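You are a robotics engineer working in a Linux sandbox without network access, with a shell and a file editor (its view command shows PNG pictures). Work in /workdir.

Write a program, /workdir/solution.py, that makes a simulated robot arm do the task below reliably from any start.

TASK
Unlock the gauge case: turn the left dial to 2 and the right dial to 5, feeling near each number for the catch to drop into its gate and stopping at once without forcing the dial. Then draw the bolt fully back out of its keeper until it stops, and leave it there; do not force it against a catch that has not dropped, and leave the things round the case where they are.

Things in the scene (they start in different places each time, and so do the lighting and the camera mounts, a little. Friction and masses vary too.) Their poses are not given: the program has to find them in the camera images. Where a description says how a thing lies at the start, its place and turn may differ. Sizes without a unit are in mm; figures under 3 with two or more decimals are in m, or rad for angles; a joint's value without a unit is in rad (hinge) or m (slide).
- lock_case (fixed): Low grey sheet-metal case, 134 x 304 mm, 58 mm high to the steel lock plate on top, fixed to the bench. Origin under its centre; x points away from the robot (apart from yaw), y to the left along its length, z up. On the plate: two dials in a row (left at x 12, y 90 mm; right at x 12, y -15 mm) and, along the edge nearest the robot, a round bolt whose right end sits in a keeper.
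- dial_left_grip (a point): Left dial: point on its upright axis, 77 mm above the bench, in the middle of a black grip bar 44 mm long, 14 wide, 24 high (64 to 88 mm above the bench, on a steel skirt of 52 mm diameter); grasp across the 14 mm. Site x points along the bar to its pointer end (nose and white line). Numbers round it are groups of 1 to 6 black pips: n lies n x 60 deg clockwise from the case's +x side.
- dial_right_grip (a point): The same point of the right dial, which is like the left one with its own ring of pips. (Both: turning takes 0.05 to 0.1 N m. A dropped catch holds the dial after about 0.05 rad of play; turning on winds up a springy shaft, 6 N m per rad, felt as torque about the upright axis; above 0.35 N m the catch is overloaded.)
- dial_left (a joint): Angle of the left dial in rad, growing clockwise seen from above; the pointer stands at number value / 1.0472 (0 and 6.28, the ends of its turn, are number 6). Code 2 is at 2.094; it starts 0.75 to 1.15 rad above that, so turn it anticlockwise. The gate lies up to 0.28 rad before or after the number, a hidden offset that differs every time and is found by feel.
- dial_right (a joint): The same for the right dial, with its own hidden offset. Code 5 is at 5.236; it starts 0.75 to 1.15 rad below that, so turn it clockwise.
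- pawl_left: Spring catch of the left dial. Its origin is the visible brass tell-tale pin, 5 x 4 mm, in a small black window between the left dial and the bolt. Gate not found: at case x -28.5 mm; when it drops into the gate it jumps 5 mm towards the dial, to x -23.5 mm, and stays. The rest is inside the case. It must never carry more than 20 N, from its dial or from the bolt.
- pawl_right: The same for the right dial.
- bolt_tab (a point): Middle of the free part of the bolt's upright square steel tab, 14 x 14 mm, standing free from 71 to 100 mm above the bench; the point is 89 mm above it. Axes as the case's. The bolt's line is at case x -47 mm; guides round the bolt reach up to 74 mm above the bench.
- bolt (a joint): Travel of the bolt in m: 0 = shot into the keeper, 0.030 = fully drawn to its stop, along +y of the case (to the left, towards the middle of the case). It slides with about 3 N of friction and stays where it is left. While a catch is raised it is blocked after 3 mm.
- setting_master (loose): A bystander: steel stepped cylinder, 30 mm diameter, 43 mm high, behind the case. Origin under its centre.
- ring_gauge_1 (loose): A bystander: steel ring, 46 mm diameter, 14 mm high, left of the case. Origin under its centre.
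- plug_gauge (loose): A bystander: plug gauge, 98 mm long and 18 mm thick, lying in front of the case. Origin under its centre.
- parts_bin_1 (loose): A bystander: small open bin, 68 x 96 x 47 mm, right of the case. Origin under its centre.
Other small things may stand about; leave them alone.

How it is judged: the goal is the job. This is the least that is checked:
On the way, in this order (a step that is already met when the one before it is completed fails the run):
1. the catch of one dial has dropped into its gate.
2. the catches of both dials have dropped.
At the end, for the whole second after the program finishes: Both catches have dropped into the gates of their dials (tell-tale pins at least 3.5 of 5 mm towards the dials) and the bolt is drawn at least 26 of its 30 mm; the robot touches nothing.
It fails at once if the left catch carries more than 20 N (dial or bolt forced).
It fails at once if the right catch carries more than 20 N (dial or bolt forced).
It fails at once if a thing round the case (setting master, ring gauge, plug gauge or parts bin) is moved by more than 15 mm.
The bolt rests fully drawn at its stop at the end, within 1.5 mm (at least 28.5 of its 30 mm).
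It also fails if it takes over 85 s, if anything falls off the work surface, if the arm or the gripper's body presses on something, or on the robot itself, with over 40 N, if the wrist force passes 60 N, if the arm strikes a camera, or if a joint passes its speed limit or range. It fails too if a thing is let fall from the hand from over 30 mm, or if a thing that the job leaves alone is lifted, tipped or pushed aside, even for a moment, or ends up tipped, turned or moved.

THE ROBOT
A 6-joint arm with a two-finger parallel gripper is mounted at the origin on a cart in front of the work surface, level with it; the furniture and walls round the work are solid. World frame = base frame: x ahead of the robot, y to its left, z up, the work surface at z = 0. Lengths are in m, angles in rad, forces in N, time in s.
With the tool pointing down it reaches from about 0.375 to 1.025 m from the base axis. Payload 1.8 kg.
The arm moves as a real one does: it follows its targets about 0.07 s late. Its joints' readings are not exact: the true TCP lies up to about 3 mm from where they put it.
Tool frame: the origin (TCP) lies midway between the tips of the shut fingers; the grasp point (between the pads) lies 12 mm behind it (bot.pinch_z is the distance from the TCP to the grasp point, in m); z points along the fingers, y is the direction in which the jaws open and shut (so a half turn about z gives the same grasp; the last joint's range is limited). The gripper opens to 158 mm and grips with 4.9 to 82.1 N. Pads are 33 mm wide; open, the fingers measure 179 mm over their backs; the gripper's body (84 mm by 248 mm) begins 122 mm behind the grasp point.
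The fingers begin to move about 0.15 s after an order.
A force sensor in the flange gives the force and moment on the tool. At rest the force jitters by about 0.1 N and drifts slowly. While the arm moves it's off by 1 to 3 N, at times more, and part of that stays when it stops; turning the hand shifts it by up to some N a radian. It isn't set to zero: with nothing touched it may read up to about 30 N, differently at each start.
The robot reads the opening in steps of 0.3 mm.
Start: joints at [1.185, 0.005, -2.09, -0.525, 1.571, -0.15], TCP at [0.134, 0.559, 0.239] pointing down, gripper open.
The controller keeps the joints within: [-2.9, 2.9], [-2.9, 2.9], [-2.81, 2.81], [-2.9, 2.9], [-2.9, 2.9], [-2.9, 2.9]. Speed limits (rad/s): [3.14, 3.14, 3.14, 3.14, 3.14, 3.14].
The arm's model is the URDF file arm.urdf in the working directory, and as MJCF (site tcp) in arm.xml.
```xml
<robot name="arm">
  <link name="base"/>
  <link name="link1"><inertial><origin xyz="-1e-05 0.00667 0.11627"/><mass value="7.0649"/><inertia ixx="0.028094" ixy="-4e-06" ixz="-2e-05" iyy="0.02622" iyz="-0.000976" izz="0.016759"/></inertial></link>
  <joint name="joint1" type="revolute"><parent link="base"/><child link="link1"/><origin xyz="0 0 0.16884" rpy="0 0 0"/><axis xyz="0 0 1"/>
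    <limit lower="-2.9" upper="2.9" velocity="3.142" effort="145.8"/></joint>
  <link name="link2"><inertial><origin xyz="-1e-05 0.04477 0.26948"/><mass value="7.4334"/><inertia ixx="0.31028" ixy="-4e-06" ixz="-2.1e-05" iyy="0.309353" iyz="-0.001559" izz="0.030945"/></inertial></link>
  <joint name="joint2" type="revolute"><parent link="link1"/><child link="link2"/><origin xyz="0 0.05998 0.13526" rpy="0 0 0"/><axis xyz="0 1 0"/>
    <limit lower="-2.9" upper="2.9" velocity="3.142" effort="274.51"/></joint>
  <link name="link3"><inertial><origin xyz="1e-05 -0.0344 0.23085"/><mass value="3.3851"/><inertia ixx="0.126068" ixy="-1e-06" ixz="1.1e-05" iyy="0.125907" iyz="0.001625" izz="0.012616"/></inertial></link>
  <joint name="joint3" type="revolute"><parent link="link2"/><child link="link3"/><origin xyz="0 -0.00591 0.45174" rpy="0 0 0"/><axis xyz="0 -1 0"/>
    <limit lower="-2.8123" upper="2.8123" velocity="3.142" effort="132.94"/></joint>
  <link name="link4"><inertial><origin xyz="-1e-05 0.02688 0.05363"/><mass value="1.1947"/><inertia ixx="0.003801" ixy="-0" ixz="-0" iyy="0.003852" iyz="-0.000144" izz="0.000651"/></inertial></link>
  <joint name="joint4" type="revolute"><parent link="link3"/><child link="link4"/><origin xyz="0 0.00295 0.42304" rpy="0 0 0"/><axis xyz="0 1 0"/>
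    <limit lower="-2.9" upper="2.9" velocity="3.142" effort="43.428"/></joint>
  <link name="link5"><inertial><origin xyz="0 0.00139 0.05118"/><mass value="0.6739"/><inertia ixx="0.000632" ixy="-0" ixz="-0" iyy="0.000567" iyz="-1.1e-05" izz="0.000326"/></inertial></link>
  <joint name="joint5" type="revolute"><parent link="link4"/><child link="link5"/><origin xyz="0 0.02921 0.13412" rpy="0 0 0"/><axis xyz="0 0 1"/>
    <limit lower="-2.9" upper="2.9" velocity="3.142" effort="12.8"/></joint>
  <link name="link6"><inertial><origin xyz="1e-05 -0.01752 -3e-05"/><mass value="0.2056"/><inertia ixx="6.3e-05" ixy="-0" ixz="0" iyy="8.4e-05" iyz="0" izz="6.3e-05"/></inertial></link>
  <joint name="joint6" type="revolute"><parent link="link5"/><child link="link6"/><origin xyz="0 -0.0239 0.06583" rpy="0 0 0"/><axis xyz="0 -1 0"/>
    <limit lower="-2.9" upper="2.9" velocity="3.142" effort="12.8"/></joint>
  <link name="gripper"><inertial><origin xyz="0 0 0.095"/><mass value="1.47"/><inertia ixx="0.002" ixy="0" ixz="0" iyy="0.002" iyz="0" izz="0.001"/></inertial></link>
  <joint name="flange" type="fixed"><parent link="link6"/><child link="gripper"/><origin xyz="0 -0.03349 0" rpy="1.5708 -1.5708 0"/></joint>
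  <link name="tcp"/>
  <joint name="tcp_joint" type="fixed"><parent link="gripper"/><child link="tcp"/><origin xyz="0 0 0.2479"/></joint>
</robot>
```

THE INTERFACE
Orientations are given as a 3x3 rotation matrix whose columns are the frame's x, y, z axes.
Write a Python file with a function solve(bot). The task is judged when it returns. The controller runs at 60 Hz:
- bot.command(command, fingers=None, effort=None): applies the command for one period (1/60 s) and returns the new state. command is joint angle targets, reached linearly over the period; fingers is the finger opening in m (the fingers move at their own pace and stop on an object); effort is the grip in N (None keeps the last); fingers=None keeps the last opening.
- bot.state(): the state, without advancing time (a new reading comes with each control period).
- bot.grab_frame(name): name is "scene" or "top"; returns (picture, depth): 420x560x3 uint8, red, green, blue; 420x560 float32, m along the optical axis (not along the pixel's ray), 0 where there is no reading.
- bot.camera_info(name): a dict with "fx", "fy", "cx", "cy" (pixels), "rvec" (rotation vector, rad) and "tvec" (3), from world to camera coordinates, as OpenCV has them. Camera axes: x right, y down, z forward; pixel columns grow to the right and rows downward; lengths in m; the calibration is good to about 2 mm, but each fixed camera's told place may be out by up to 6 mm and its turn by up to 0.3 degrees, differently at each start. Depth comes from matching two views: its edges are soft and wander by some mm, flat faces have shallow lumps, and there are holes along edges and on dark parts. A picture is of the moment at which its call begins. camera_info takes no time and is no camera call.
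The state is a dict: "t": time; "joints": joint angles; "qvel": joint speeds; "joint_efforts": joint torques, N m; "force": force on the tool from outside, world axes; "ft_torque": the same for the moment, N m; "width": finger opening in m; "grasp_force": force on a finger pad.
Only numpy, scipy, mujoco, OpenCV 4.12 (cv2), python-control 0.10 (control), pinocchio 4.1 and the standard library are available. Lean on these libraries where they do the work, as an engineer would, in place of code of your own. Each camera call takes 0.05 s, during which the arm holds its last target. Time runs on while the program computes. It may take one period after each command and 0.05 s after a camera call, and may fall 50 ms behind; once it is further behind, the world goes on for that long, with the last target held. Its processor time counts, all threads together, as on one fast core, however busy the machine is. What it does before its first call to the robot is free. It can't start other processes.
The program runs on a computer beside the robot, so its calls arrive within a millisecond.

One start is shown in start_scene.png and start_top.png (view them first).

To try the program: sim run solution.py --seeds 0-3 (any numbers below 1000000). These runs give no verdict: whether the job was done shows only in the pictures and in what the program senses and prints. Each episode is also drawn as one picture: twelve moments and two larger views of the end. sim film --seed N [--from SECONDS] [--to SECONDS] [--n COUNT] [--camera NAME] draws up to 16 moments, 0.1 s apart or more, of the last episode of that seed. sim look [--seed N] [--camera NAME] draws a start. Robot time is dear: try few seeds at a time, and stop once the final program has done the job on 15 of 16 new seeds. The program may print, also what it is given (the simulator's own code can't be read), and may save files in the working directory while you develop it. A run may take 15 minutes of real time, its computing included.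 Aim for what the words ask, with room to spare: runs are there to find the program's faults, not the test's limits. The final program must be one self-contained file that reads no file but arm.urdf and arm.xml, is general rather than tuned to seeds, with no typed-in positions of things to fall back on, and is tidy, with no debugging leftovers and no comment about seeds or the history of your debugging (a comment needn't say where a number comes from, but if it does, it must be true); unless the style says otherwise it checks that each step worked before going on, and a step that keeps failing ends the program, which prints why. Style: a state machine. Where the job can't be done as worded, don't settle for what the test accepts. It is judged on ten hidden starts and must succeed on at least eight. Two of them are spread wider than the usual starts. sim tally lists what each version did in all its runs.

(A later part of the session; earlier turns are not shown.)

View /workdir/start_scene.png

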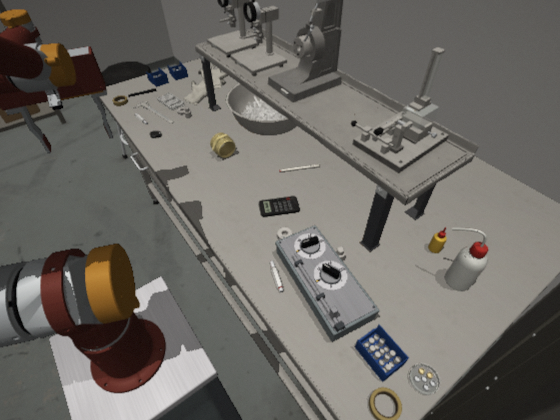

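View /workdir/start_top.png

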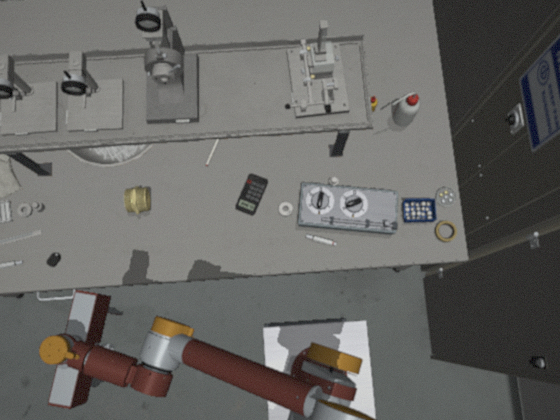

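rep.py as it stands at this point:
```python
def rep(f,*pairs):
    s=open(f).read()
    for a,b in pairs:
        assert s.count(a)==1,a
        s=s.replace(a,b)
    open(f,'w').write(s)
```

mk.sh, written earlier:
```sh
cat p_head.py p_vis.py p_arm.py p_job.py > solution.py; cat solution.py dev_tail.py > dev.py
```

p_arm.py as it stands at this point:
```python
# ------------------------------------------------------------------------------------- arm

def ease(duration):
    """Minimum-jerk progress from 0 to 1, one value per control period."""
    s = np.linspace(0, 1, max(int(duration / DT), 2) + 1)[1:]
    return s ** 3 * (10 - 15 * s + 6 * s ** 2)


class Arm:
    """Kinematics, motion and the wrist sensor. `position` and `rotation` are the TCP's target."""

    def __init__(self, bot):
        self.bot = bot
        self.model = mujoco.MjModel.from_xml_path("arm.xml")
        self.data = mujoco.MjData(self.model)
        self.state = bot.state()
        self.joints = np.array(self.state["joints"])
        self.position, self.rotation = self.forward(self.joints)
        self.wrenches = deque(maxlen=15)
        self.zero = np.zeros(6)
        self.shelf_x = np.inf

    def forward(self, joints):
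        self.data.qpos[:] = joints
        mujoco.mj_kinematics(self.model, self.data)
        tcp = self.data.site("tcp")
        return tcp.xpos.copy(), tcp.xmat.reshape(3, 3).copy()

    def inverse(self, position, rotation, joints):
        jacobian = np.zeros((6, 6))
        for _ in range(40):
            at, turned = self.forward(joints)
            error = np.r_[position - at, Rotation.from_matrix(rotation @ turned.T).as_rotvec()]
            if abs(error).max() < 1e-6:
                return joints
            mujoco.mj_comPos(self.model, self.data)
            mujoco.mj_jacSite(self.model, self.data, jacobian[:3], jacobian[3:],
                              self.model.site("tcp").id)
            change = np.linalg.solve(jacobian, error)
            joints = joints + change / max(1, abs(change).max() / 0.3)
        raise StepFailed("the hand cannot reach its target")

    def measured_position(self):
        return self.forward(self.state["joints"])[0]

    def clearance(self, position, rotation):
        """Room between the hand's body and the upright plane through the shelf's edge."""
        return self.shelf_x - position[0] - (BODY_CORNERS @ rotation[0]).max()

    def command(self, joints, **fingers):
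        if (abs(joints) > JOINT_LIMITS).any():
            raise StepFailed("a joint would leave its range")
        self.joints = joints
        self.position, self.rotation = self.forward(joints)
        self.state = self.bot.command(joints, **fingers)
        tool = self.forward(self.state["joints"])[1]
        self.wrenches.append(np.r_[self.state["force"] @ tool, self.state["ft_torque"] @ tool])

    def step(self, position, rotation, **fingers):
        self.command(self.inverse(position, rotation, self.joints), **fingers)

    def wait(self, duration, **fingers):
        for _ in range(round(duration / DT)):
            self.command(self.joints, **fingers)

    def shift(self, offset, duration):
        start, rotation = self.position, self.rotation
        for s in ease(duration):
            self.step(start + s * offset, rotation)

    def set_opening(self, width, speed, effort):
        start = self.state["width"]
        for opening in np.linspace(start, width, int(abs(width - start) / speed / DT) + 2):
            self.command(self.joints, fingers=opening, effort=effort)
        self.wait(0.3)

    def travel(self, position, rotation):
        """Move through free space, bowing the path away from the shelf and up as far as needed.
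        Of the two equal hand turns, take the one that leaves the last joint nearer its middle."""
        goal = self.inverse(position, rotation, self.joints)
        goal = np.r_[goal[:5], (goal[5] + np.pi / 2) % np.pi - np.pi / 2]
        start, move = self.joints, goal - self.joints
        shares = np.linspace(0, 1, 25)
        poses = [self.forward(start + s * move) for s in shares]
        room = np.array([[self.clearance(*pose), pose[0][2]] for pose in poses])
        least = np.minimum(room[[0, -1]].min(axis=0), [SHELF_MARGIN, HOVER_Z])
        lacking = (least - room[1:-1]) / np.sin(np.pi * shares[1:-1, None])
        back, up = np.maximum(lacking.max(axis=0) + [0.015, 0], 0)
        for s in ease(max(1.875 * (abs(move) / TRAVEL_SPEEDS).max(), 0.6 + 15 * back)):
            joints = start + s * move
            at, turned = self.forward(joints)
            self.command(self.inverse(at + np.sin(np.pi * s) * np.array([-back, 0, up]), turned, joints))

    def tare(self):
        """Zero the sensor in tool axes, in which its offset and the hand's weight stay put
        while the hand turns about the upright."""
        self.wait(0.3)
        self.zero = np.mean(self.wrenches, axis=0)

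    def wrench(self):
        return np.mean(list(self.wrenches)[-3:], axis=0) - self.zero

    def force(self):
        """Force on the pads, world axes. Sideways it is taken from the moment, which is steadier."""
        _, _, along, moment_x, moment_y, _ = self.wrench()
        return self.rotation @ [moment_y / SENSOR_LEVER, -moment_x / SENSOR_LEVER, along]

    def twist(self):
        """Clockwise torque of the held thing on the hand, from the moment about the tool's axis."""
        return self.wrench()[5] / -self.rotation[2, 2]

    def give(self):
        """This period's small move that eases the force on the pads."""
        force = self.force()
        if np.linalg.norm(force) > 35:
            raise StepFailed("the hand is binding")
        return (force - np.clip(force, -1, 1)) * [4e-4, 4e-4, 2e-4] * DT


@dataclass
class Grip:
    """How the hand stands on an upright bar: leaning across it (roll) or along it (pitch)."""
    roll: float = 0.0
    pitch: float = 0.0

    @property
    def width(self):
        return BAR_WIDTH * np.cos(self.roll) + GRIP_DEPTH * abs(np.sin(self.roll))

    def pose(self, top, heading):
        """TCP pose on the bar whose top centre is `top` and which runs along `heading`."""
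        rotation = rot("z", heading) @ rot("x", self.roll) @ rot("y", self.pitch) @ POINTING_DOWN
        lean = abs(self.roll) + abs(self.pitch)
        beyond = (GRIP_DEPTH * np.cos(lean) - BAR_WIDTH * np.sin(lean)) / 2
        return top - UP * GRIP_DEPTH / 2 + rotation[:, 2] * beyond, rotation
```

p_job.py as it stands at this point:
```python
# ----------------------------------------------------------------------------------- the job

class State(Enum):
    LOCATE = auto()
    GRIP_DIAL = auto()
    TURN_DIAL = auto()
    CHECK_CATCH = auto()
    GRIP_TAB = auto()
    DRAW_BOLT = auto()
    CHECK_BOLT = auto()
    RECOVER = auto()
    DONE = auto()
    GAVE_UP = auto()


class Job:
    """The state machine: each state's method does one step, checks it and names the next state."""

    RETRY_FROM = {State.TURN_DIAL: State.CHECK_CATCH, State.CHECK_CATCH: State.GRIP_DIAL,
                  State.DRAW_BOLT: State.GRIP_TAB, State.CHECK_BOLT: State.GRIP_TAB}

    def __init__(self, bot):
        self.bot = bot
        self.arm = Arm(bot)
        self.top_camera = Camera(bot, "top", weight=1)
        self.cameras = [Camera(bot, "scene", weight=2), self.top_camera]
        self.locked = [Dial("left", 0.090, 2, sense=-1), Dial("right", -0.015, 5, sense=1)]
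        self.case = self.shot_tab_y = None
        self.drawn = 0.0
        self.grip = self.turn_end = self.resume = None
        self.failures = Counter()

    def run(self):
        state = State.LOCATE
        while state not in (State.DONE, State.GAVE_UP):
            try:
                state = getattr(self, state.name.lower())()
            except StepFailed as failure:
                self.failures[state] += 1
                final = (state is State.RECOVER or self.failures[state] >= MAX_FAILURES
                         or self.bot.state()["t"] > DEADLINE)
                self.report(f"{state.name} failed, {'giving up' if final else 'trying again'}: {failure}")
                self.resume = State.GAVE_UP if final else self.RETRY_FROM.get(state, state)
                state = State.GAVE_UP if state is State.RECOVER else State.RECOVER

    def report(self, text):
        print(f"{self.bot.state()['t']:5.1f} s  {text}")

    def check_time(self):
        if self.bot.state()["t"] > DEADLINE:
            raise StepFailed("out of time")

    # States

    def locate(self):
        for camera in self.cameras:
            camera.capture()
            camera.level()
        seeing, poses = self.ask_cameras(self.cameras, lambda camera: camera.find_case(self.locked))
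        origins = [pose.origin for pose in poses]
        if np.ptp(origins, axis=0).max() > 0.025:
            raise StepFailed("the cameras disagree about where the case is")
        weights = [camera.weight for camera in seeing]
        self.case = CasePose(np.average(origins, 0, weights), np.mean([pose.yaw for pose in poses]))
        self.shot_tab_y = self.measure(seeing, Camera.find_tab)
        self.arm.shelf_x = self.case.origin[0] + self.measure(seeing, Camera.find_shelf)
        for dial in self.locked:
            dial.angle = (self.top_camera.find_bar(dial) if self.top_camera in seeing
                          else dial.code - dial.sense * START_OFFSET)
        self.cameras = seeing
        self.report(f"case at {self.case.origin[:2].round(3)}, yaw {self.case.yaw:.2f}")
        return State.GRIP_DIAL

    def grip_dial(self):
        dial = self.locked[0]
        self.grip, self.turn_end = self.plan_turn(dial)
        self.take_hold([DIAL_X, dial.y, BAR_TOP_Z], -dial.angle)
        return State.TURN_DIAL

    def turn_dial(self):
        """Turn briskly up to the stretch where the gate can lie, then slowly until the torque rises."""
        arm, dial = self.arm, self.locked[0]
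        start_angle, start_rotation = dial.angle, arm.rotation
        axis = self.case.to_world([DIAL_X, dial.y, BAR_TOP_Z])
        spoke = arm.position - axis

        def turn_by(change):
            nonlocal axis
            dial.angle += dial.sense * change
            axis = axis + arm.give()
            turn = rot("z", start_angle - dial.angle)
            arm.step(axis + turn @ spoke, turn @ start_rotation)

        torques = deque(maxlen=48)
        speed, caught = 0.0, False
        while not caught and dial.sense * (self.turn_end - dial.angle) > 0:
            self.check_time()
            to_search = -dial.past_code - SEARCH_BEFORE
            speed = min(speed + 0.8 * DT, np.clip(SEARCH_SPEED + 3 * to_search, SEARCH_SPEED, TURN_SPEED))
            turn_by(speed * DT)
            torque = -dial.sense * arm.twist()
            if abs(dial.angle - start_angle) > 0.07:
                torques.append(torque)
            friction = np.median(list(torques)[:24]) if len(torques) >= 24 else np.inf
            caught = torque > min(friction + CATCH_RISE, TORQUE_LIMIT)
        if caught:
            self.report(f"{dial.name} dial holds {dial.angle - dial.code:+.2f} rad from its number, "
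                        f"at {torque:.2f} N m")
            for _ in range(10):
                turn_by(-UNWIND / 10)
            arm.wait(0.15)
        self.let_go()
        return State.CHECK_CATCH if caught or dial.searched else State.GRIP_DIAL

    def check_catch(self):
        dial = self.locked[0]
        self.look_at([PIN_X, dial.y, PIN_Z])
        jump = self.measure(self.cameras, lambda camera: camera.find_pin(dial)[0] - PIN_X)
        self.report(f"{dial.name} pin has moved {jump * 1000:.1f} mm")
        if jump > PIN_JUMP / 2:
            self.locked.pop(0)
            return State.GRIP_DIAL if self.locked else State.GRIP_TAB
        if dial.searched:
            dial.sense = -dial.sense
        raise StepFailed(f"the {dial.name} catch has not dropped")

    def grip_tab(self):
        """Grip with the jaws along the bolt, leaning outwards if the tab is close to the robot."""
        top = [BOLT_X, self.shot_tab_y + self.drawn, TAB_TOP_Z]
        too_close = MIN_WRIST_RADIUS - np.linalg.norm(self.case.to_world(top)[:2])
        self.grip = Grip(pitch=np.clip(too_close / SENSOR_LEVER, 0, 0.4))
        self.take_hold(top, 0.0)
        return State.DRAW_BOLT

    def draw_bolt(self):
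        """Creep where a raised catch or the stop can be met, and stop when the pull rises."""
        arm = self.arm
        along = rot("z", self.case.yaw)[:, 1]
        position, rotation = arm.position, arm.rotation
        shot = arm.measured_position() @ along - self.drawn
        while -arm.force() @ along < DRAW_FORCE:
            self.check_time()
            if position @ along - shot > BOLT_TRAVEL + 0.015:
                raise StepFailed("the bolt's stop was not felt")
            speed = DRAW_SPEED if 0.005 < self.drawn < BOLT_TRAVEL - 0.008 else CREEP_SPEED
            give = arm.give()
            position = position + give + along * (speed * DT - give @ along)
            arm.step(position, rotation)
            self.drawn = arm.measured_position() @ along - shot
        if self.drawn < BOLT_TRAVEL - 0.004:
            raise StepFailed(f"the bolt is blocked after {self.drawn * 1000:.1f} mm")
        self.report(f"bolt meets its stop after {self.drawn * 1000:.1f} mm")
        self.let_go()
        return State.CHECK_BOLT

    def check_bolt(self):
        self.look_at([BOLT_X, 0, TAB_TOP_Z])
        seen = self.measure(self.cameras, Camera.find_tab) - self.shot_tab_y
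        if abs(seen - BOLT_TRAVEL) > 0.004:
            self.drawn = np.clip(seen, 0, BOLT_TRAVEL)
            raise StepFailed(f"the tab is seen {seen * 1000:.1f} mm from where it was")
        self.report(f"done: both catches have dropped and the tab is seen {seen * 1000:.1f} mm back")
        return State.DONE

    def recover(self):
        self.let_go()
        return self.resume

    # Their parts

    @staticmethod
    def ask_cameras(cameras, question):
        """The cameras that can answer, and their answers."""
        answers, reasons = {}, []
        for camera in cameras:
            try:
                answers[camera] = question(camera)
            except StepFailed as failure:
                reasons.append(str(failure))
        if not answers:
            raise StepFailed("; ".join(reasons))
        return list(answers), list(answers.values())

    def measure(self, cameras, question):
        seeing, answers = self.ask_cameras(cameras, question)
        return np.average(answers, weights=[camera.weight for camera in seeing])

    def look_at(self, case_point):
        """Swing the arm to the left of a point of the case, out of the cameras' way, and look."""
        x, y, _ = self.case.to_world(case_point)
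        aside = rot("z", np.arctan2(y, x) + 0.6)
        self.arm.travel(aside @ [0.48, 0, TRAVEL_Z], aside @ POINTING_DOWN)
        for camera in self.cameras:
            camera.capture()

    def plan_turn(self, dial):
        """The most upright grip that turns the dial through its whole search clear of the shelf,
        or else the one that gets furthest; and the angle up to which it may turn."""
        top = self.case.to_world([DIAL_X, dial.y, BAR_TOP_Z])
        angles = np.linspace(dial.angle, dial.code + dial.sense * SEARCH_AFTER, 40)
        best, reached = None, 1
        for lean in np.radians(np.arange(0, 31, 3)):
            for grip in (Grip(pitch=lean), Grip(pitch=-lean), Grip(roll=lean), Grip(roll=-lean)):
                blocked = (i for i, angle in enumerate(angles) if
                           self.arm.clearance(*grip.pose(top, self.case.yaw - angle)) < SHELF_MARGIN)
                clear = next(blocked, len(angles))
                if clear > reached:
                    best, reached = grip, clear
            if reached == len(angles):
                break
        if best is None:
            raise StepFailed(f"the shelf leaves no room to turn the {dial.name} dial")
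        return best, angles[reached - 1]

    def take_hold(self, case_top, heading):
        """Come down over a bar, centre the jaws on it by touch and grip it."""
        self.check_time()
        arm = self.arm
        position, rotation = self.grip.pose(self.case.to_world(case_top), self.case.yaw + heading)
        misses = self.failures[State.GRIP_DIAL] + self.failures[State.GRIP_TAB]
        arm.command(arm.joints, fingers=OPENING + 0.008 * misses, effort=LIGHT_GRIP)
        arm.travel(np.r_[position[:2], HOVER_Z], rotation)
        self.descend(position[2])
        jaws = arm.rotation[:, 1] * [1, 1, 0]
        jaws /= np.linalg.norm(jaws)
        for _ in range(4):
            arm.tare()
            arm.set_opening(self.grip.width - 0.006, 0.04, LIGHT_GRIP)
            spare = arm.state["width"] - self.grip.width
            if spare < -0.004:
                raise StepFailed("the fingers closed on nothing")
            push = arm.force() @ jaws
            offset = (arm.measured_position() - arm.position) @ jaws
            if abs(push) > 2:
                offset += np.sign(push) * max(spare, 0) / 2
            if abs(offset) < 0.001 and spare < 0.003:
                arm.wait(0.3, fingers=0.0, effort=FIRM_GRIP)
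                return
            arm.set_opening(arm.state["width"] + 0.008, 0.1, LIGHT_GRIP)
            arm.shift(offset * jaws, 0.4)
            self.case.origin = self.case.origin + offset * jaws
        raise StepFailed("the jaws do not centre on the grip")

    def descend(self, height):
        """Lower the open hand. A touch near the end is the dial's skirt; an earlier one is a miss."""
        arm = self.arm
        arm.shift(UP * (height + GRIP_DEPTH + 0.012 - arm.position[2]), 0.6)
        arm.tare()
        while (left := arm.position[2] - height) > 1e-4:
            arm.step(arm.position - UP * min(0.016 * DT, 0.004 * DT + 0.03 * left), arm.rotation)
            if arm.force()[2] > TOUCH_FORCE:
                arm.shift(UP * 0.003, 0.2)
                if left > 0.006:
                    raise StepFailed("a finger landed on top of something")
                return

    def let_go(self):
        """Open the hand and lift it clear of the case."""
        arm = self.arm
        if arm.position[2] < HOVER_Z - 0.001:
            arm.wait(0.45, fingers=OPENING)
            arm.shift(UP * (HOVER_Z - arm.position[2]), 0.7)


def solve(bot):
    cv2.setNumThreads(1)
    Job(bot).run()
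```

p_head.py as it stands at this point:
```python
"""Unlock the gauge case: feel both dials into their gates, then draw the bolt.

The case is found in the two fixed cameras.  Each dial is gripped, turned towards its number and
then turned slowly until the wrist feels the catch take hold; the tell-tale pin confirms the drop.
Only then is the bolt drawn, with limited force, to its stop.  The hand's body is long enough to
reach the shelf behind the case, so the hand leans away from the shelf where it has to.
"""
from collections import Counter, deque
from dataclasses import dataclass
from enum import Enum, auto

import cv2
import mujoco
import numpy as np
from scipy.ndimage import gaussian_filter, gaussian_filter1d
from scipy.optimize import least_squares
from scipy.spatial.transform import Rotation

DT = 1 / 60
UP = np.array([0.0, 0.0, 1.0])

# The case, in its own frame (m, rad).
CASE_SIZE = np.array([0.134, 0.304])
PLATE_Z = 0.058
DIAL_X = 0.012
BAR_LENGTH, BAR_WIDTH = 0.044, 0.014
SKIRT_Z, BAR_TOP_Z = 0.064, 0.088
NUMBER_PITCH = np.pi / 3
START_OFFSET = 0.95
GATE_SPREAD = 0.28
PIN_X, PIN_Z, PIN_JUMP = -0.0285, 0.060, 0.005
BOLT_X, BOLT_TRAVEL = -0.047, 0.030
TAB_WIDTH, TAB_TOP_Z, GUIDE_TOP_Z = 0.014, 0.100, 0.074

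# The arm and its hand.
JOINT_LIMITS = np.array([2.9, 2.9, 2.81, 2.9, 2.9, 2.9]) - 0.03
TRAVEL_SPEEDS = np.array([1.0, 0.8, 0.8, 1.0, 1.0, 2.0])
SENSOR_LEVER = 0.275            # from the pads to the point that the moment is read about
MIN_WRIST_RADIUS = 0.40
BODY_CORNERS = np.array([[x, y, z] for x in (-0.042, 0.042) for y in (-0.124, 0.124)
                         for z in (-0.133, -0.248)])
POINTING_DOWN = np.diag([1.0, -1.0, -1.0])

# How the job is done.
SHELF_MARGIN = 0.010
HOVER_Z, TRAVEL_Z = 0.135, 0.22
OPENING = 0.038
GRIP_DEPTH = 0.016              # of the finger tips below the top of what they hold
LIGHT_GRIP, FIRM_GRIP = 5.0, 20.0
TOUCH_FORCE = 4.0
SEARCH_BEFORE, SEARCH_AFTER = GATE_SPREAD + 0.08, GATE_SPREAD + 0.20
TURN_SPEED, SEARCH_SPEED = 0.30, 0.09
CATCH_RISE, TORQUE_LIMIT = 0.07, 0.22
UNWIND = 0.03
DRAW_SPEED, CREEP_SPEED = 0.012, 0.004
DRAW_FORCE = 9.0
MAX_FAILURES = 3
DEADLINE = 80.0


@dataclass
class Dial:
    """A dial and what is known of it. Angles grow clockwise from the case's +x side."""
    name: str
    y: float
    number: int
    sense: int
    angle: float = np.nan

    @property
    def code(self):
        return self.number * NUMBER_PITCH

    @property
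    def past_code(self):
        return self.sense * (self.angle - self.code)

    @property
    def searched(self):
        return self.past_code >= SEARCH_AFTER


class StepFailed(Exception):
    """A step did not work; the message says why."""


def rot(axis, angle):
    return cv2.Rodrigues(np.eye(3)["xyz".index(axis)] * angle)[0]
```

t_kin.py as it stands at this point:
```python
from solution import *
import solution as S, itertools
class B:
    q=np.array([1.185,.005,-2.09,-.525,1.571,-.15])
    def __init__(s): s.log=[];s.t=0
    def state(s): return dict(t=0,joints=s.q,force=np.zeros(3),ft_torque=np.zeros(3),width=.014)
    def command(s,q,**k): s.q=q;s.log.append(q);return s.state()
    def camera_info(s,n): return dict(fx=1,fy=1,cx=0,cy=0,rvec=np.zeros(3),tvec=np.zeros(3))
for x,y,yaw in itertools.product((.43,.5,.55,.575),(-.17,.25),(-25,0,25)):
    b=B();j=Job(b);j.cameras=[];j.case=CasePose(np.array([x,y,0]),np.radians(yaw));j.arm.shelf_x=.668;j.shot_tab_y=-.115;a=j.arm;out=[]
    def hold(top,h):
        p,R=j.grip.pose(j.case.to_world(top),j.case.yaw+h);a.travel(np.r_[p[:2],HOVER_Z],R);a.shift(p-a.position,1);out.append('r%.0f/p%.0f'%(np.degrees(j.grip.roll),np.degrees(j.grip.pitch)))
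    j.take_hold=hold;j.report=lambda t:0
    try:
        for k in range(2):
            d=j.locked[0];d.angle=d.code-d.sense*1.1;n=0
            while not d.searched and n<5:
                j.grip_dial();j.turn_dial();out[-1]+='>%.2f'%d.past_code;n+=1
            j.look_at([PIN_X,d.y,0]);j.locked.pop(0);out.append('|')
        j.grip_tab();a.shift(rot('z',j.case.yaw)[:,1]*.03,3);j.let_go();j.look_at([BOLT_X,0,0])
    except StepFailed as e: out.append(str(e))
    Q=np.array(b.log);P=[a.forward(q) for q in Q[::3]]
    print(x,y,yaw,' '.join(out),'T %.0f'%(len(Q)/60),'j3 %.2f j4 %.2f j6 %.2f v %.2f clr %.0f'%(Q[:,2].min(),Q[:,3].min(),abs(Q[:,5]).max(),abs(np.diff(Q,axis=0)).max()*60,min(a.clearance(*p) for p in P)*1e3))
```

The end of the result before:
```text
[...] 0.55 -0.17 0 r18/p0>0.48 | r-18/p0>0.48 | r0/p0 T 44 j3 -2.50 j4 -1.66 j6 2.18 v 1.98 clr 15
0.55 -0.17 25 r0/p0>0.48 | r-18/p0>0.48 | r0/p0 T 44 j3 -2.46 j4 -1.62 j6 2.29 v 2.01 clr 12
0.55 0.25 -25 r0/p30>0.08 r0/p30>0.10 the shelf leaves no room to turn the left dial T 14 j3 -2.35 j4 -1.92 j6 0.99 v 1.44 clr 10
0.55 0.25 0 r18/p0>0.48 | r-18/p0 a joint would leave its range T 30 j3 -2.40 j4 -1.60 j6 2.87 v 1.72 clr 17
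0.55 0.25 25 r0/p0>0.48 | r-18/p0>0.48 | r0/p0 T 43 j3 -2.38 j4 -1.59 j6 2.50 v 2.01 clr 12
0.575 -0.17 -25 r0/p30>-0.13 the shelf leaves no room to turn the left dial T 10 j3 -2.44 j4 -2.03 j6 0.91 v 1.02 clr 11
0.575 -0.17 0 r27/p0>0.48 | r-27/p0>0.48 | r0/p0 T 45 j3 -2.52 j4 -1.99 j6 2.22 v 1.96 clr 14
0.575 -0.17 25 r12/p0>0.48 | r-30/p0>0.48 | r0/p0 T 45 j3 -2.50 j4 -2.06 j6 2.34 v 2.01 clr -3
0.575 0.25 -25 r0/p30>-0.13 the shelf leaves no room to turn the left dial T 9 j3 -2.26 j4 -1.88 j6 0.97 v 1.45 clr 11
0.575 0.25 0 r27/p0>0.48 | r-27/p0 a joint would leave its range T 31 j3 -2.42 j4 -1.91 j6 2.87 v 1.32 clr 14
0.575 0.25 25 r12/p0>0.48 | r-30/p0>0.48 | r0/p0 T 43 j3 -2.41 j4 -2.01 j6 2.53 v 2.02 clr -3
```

```bash
cd /workdir; python3 - <<'E'
from rep import rep
rep('p_arm.py',('def travel(self, position, rotation):','def travel(self, position, rotation, turn=0.0):'),
('''        Of the two equal hand turns, take the one that leaves the last joint nearer its middle."""''','''        Of the two equal hand turns, take the one that best centres the last joint's range on
        the clockwise `turn` that is to follow."""'''),
('''        goal = np.r_[goal[:5], (goal[5] + np.pi / 2) % np.pi - np.pi / 2]
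''','''        goal = np.r_[goal[:5], goal[5] - np.pi * round((goal[5] + turn / 2) / np.pi)]
'''))
rep('p_job.py',('-dial.angle)\n        return State.TURN','-dial.angle, self.turn_end - dial.angle)\n        return State.TURN'),
('def take_hold(self, case_top, heading):','def take_hold(self, case_top, heading=0.0, turn=0.0):'),('self.take_hold(top, 0.0)','self.take_hold(top)'),
('HOVER_Z], rotation)','HOVER_Z], rotation, turn)'),
('''        for lean in np.radians(np.arange(0, 31, 3)):
            for grip in (Grip(pitch=lean), Grip(pitch=-lean), Grip(roll=lean), Grip(roll=-lean)):
''','''        for share in np.linspace(0, 1, 11):
            roll, pitch = share * MAX_ROLL, share * MAX_PITCH
            for grip in (Grip(pitch=pitch), Grip(pitch=-pitch), Grip(roll=roll), Grip(roll=-roll)):
'''))
rep('p_head.py',('SHELF_MARGIN = 0.010\n','SHELF_MARGIN = 0.010\nMAX_ROLL, MAX_PITCH = np.radians(30), np.radians(42)\n'))
rep('t_kin.py',('def hold(top,h)','def hold(top,h=0,t=0)'),('HOVER_Z],R)','HOVER_Z],R,t)'),("    print(x,y","    k=np.argmin([a.clearance(*p) for p in P]);out.append('@%.1f %s'%(k/20,P[k][0].round(3)))\n    print(x,y"))
E
sh mk.sh; python3 t_kin.py
```

```text
0.43 -0.17 -25 r0/p0>0.48 | r0/p0>0.48 | r0/p0 @17.6 [ 0.486 -0.043  0.149] T 44 j3 -2.62 j4 -1.08 j6 2.30 v 2.01 clr 55
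0.43 -0.17 0 r0/p0>0.48 | r0/p0>0.48 | r0/p0 @35.6 [ 0.48  -0.047  0.179] T 45 j3 -2.56 j4 -1.10 j6 2.00 v 2.01 clr 58
0.43 -0.17 25 r0/p0>0.48 | r0/p0>0.48 | r0/p0 @34.8 [ 0.48  -0.065  0.173] T 43 j3 -2.65 j4 -1.11 j6 2.34 v 2.02 clr 59
0.43 0.25 -25 r0/p0>0.48 | r0/p0>0.48 | r0/p5 @14.5 [0.479 0.326 0.072] T 42 j3 -2.66 j4 -1.07 j6 1.40 v 1.59 clr 60
0.43 0.25 0 r0/p0>0.48 | r0/p0>0.48 | r0/p0 @11.2 [0.442 0.34  0.072] T 42 j3 -2.65 j4 -1.06 j6 1.83 v 2.02 clr 95
0.43 0.25 25 r0/p0>0.48 | r0/p0>0.48 | r0/p0 @29.1 [0.447 0.241 0.072] T 42 j3 -2.55 j4 -1.06 j6 2.26 v 2.02 clr 90
0.5 -0.17 -25 r0/p21>0.48 | r0/p0>0.48 | r0/p0 @17.1 [ 0.55  -0.092  0.135] T 44 j3 -2.56 j4 -1.81 j6 2.23 v 2.01 clr 12
0.5 -0.17 0 r0/p0>0.48 | r0/p0>0.48 | r0/p0 @35.1 [ 0.517 -0.113  0.157] T 44 j3 -2.40 j4 -1.05 j6 2.07 v 2.02 clr 21
0.5 -0.17 25 r0/p0>0.48 | r0/p0>0.48 | r0/p0 @35.1 [ 0.518 -0.149  0.144] T 44 j3 -2.49 j4 -1.08 j6 2.32 v 2.01 clr 19
0.5 0.25 -25 r0/p21>0.48 | r0/p0>0.48 | r0/p0 @14.3 [0.55  0.328 0.075] T 42 j3 -2.57 j4 -1.66 j6 1.44 v 1.83 clr 12
0.5 0.25 0 r0/p0>0.48 | r0/p0>0.48 | r0/p0 @11.3 [0.512 0.34  0.072] T 42 j3 -2.50 j4 -1.04 j6 1.87 v 2.00 clr 25
0.5 0.25 25 r0/p0>0.48 | r0/p0>0.48 | r0/p0 @29.3 [0.517 0.241 0.072] T 42 j3 -2.39 j4 -1.01 j6 2.30 v 2.03 clr 20
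0.55 -0.17 -25 r0/p42>0.24 r0/p42>0.26 the shelf leaves no room to turn the left dial @17.1 [ 0.599 -0.093  0.079] T 18 j3 -2.52 j4 -2.57 j6 1.51 v 1.01 clr 10
0.55 -0.17 0 r18/p0>0.48 | r-18/p0>0.48 | r0/p0 @19.6 [ 0.565 -0.149  0.141] T 44 j3 -2.50 j4 -1.66 j6 2.18 v 1.98 clr 15
0.55 -0.17 25 r0/p0>0.48 | r-18/p0>0.48 | r0/p0 @32.9 [ 0.569 -0.179  0.075] T 44 j3 -2.46 j4 -1.62 j6 2.29 v 2.01 clr 12
0.55 0.25 -25 r0/p42>0.24 r0/p42>0.26 the shelf leaves no room to turn the left dial @15.7 [0.599 0.327 0.079] T 17 j3 -2.40 j4 -2.36 j6 1.01 v 1.12 clr 10
0.55 0.25 0 r18/p0>0.48 | r-18/p0>0.48 | r0/p0 @9.3 [0.563 0.339 0.075] T 42 j3 -2.40 j4 -1.60 j6 1.93 v 2.01 clr 17
0.55 0.25 25 r0/p0>0.48 | r-18/p0>0.48 | r0/p0 @30.9 [0.569 0.241 0.075] T 43 j3 -2.38 j4 -1.59 j6 2.50 v 2.01 clr 12
0.575 -0.17 -25 r0/p42>0.04 r0/p42>0.07 the shelf leaves no room to turn the left dial @14.8 [ 0.625 -0.093  0.079] T 16 j3 -2.46 j4 -2.49 j6 1.20 v 1.01 clr 10
0.575 -0.17 0 r27/p0>0.48 | r-27/p0>0.48 | r0/p0 @20.2 [ 0.587 -0.159  0.138] T 45 j3 -2.52 j4 -1.99 j6 2.22 v 1.96 clr 14
0.575 -0.17 25 r12/p0>0.48 | r-30/p0>0.48 | r0/p0 @39.3 [ 0.581 -0.294  0.093] T 45 j3 -2.50 j4 -2.06 j6 2.34 v 2.01 clr -3
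0.575 0.25 -25 r0/p42>0.04 r0/p42>0.07 the shelf leaves no room to turn the left dial @13.4 [0.625 0.327 0.079] T 15 j3 -2.34 j4 -2.30 j6 0.98 v 1.10 clr 10
0.575 0.25 0 r27/p0>0.48 | r-27/p0>0.48 | r0/p0 @7.2 [0.588 0.339 0.076] T 43 j3 -2.42 j4 -1.91 j6 1.95 v 1.59 clr 14
0.575 0.25 25 r12/p0>0.48 | r-30/p0>0.48 | r0/p0 @37.8 [0.581 0.126 0.084] T 43 j3 -2.41 j4 -2.01 j6 2.53 v 2.02 clr -3
```

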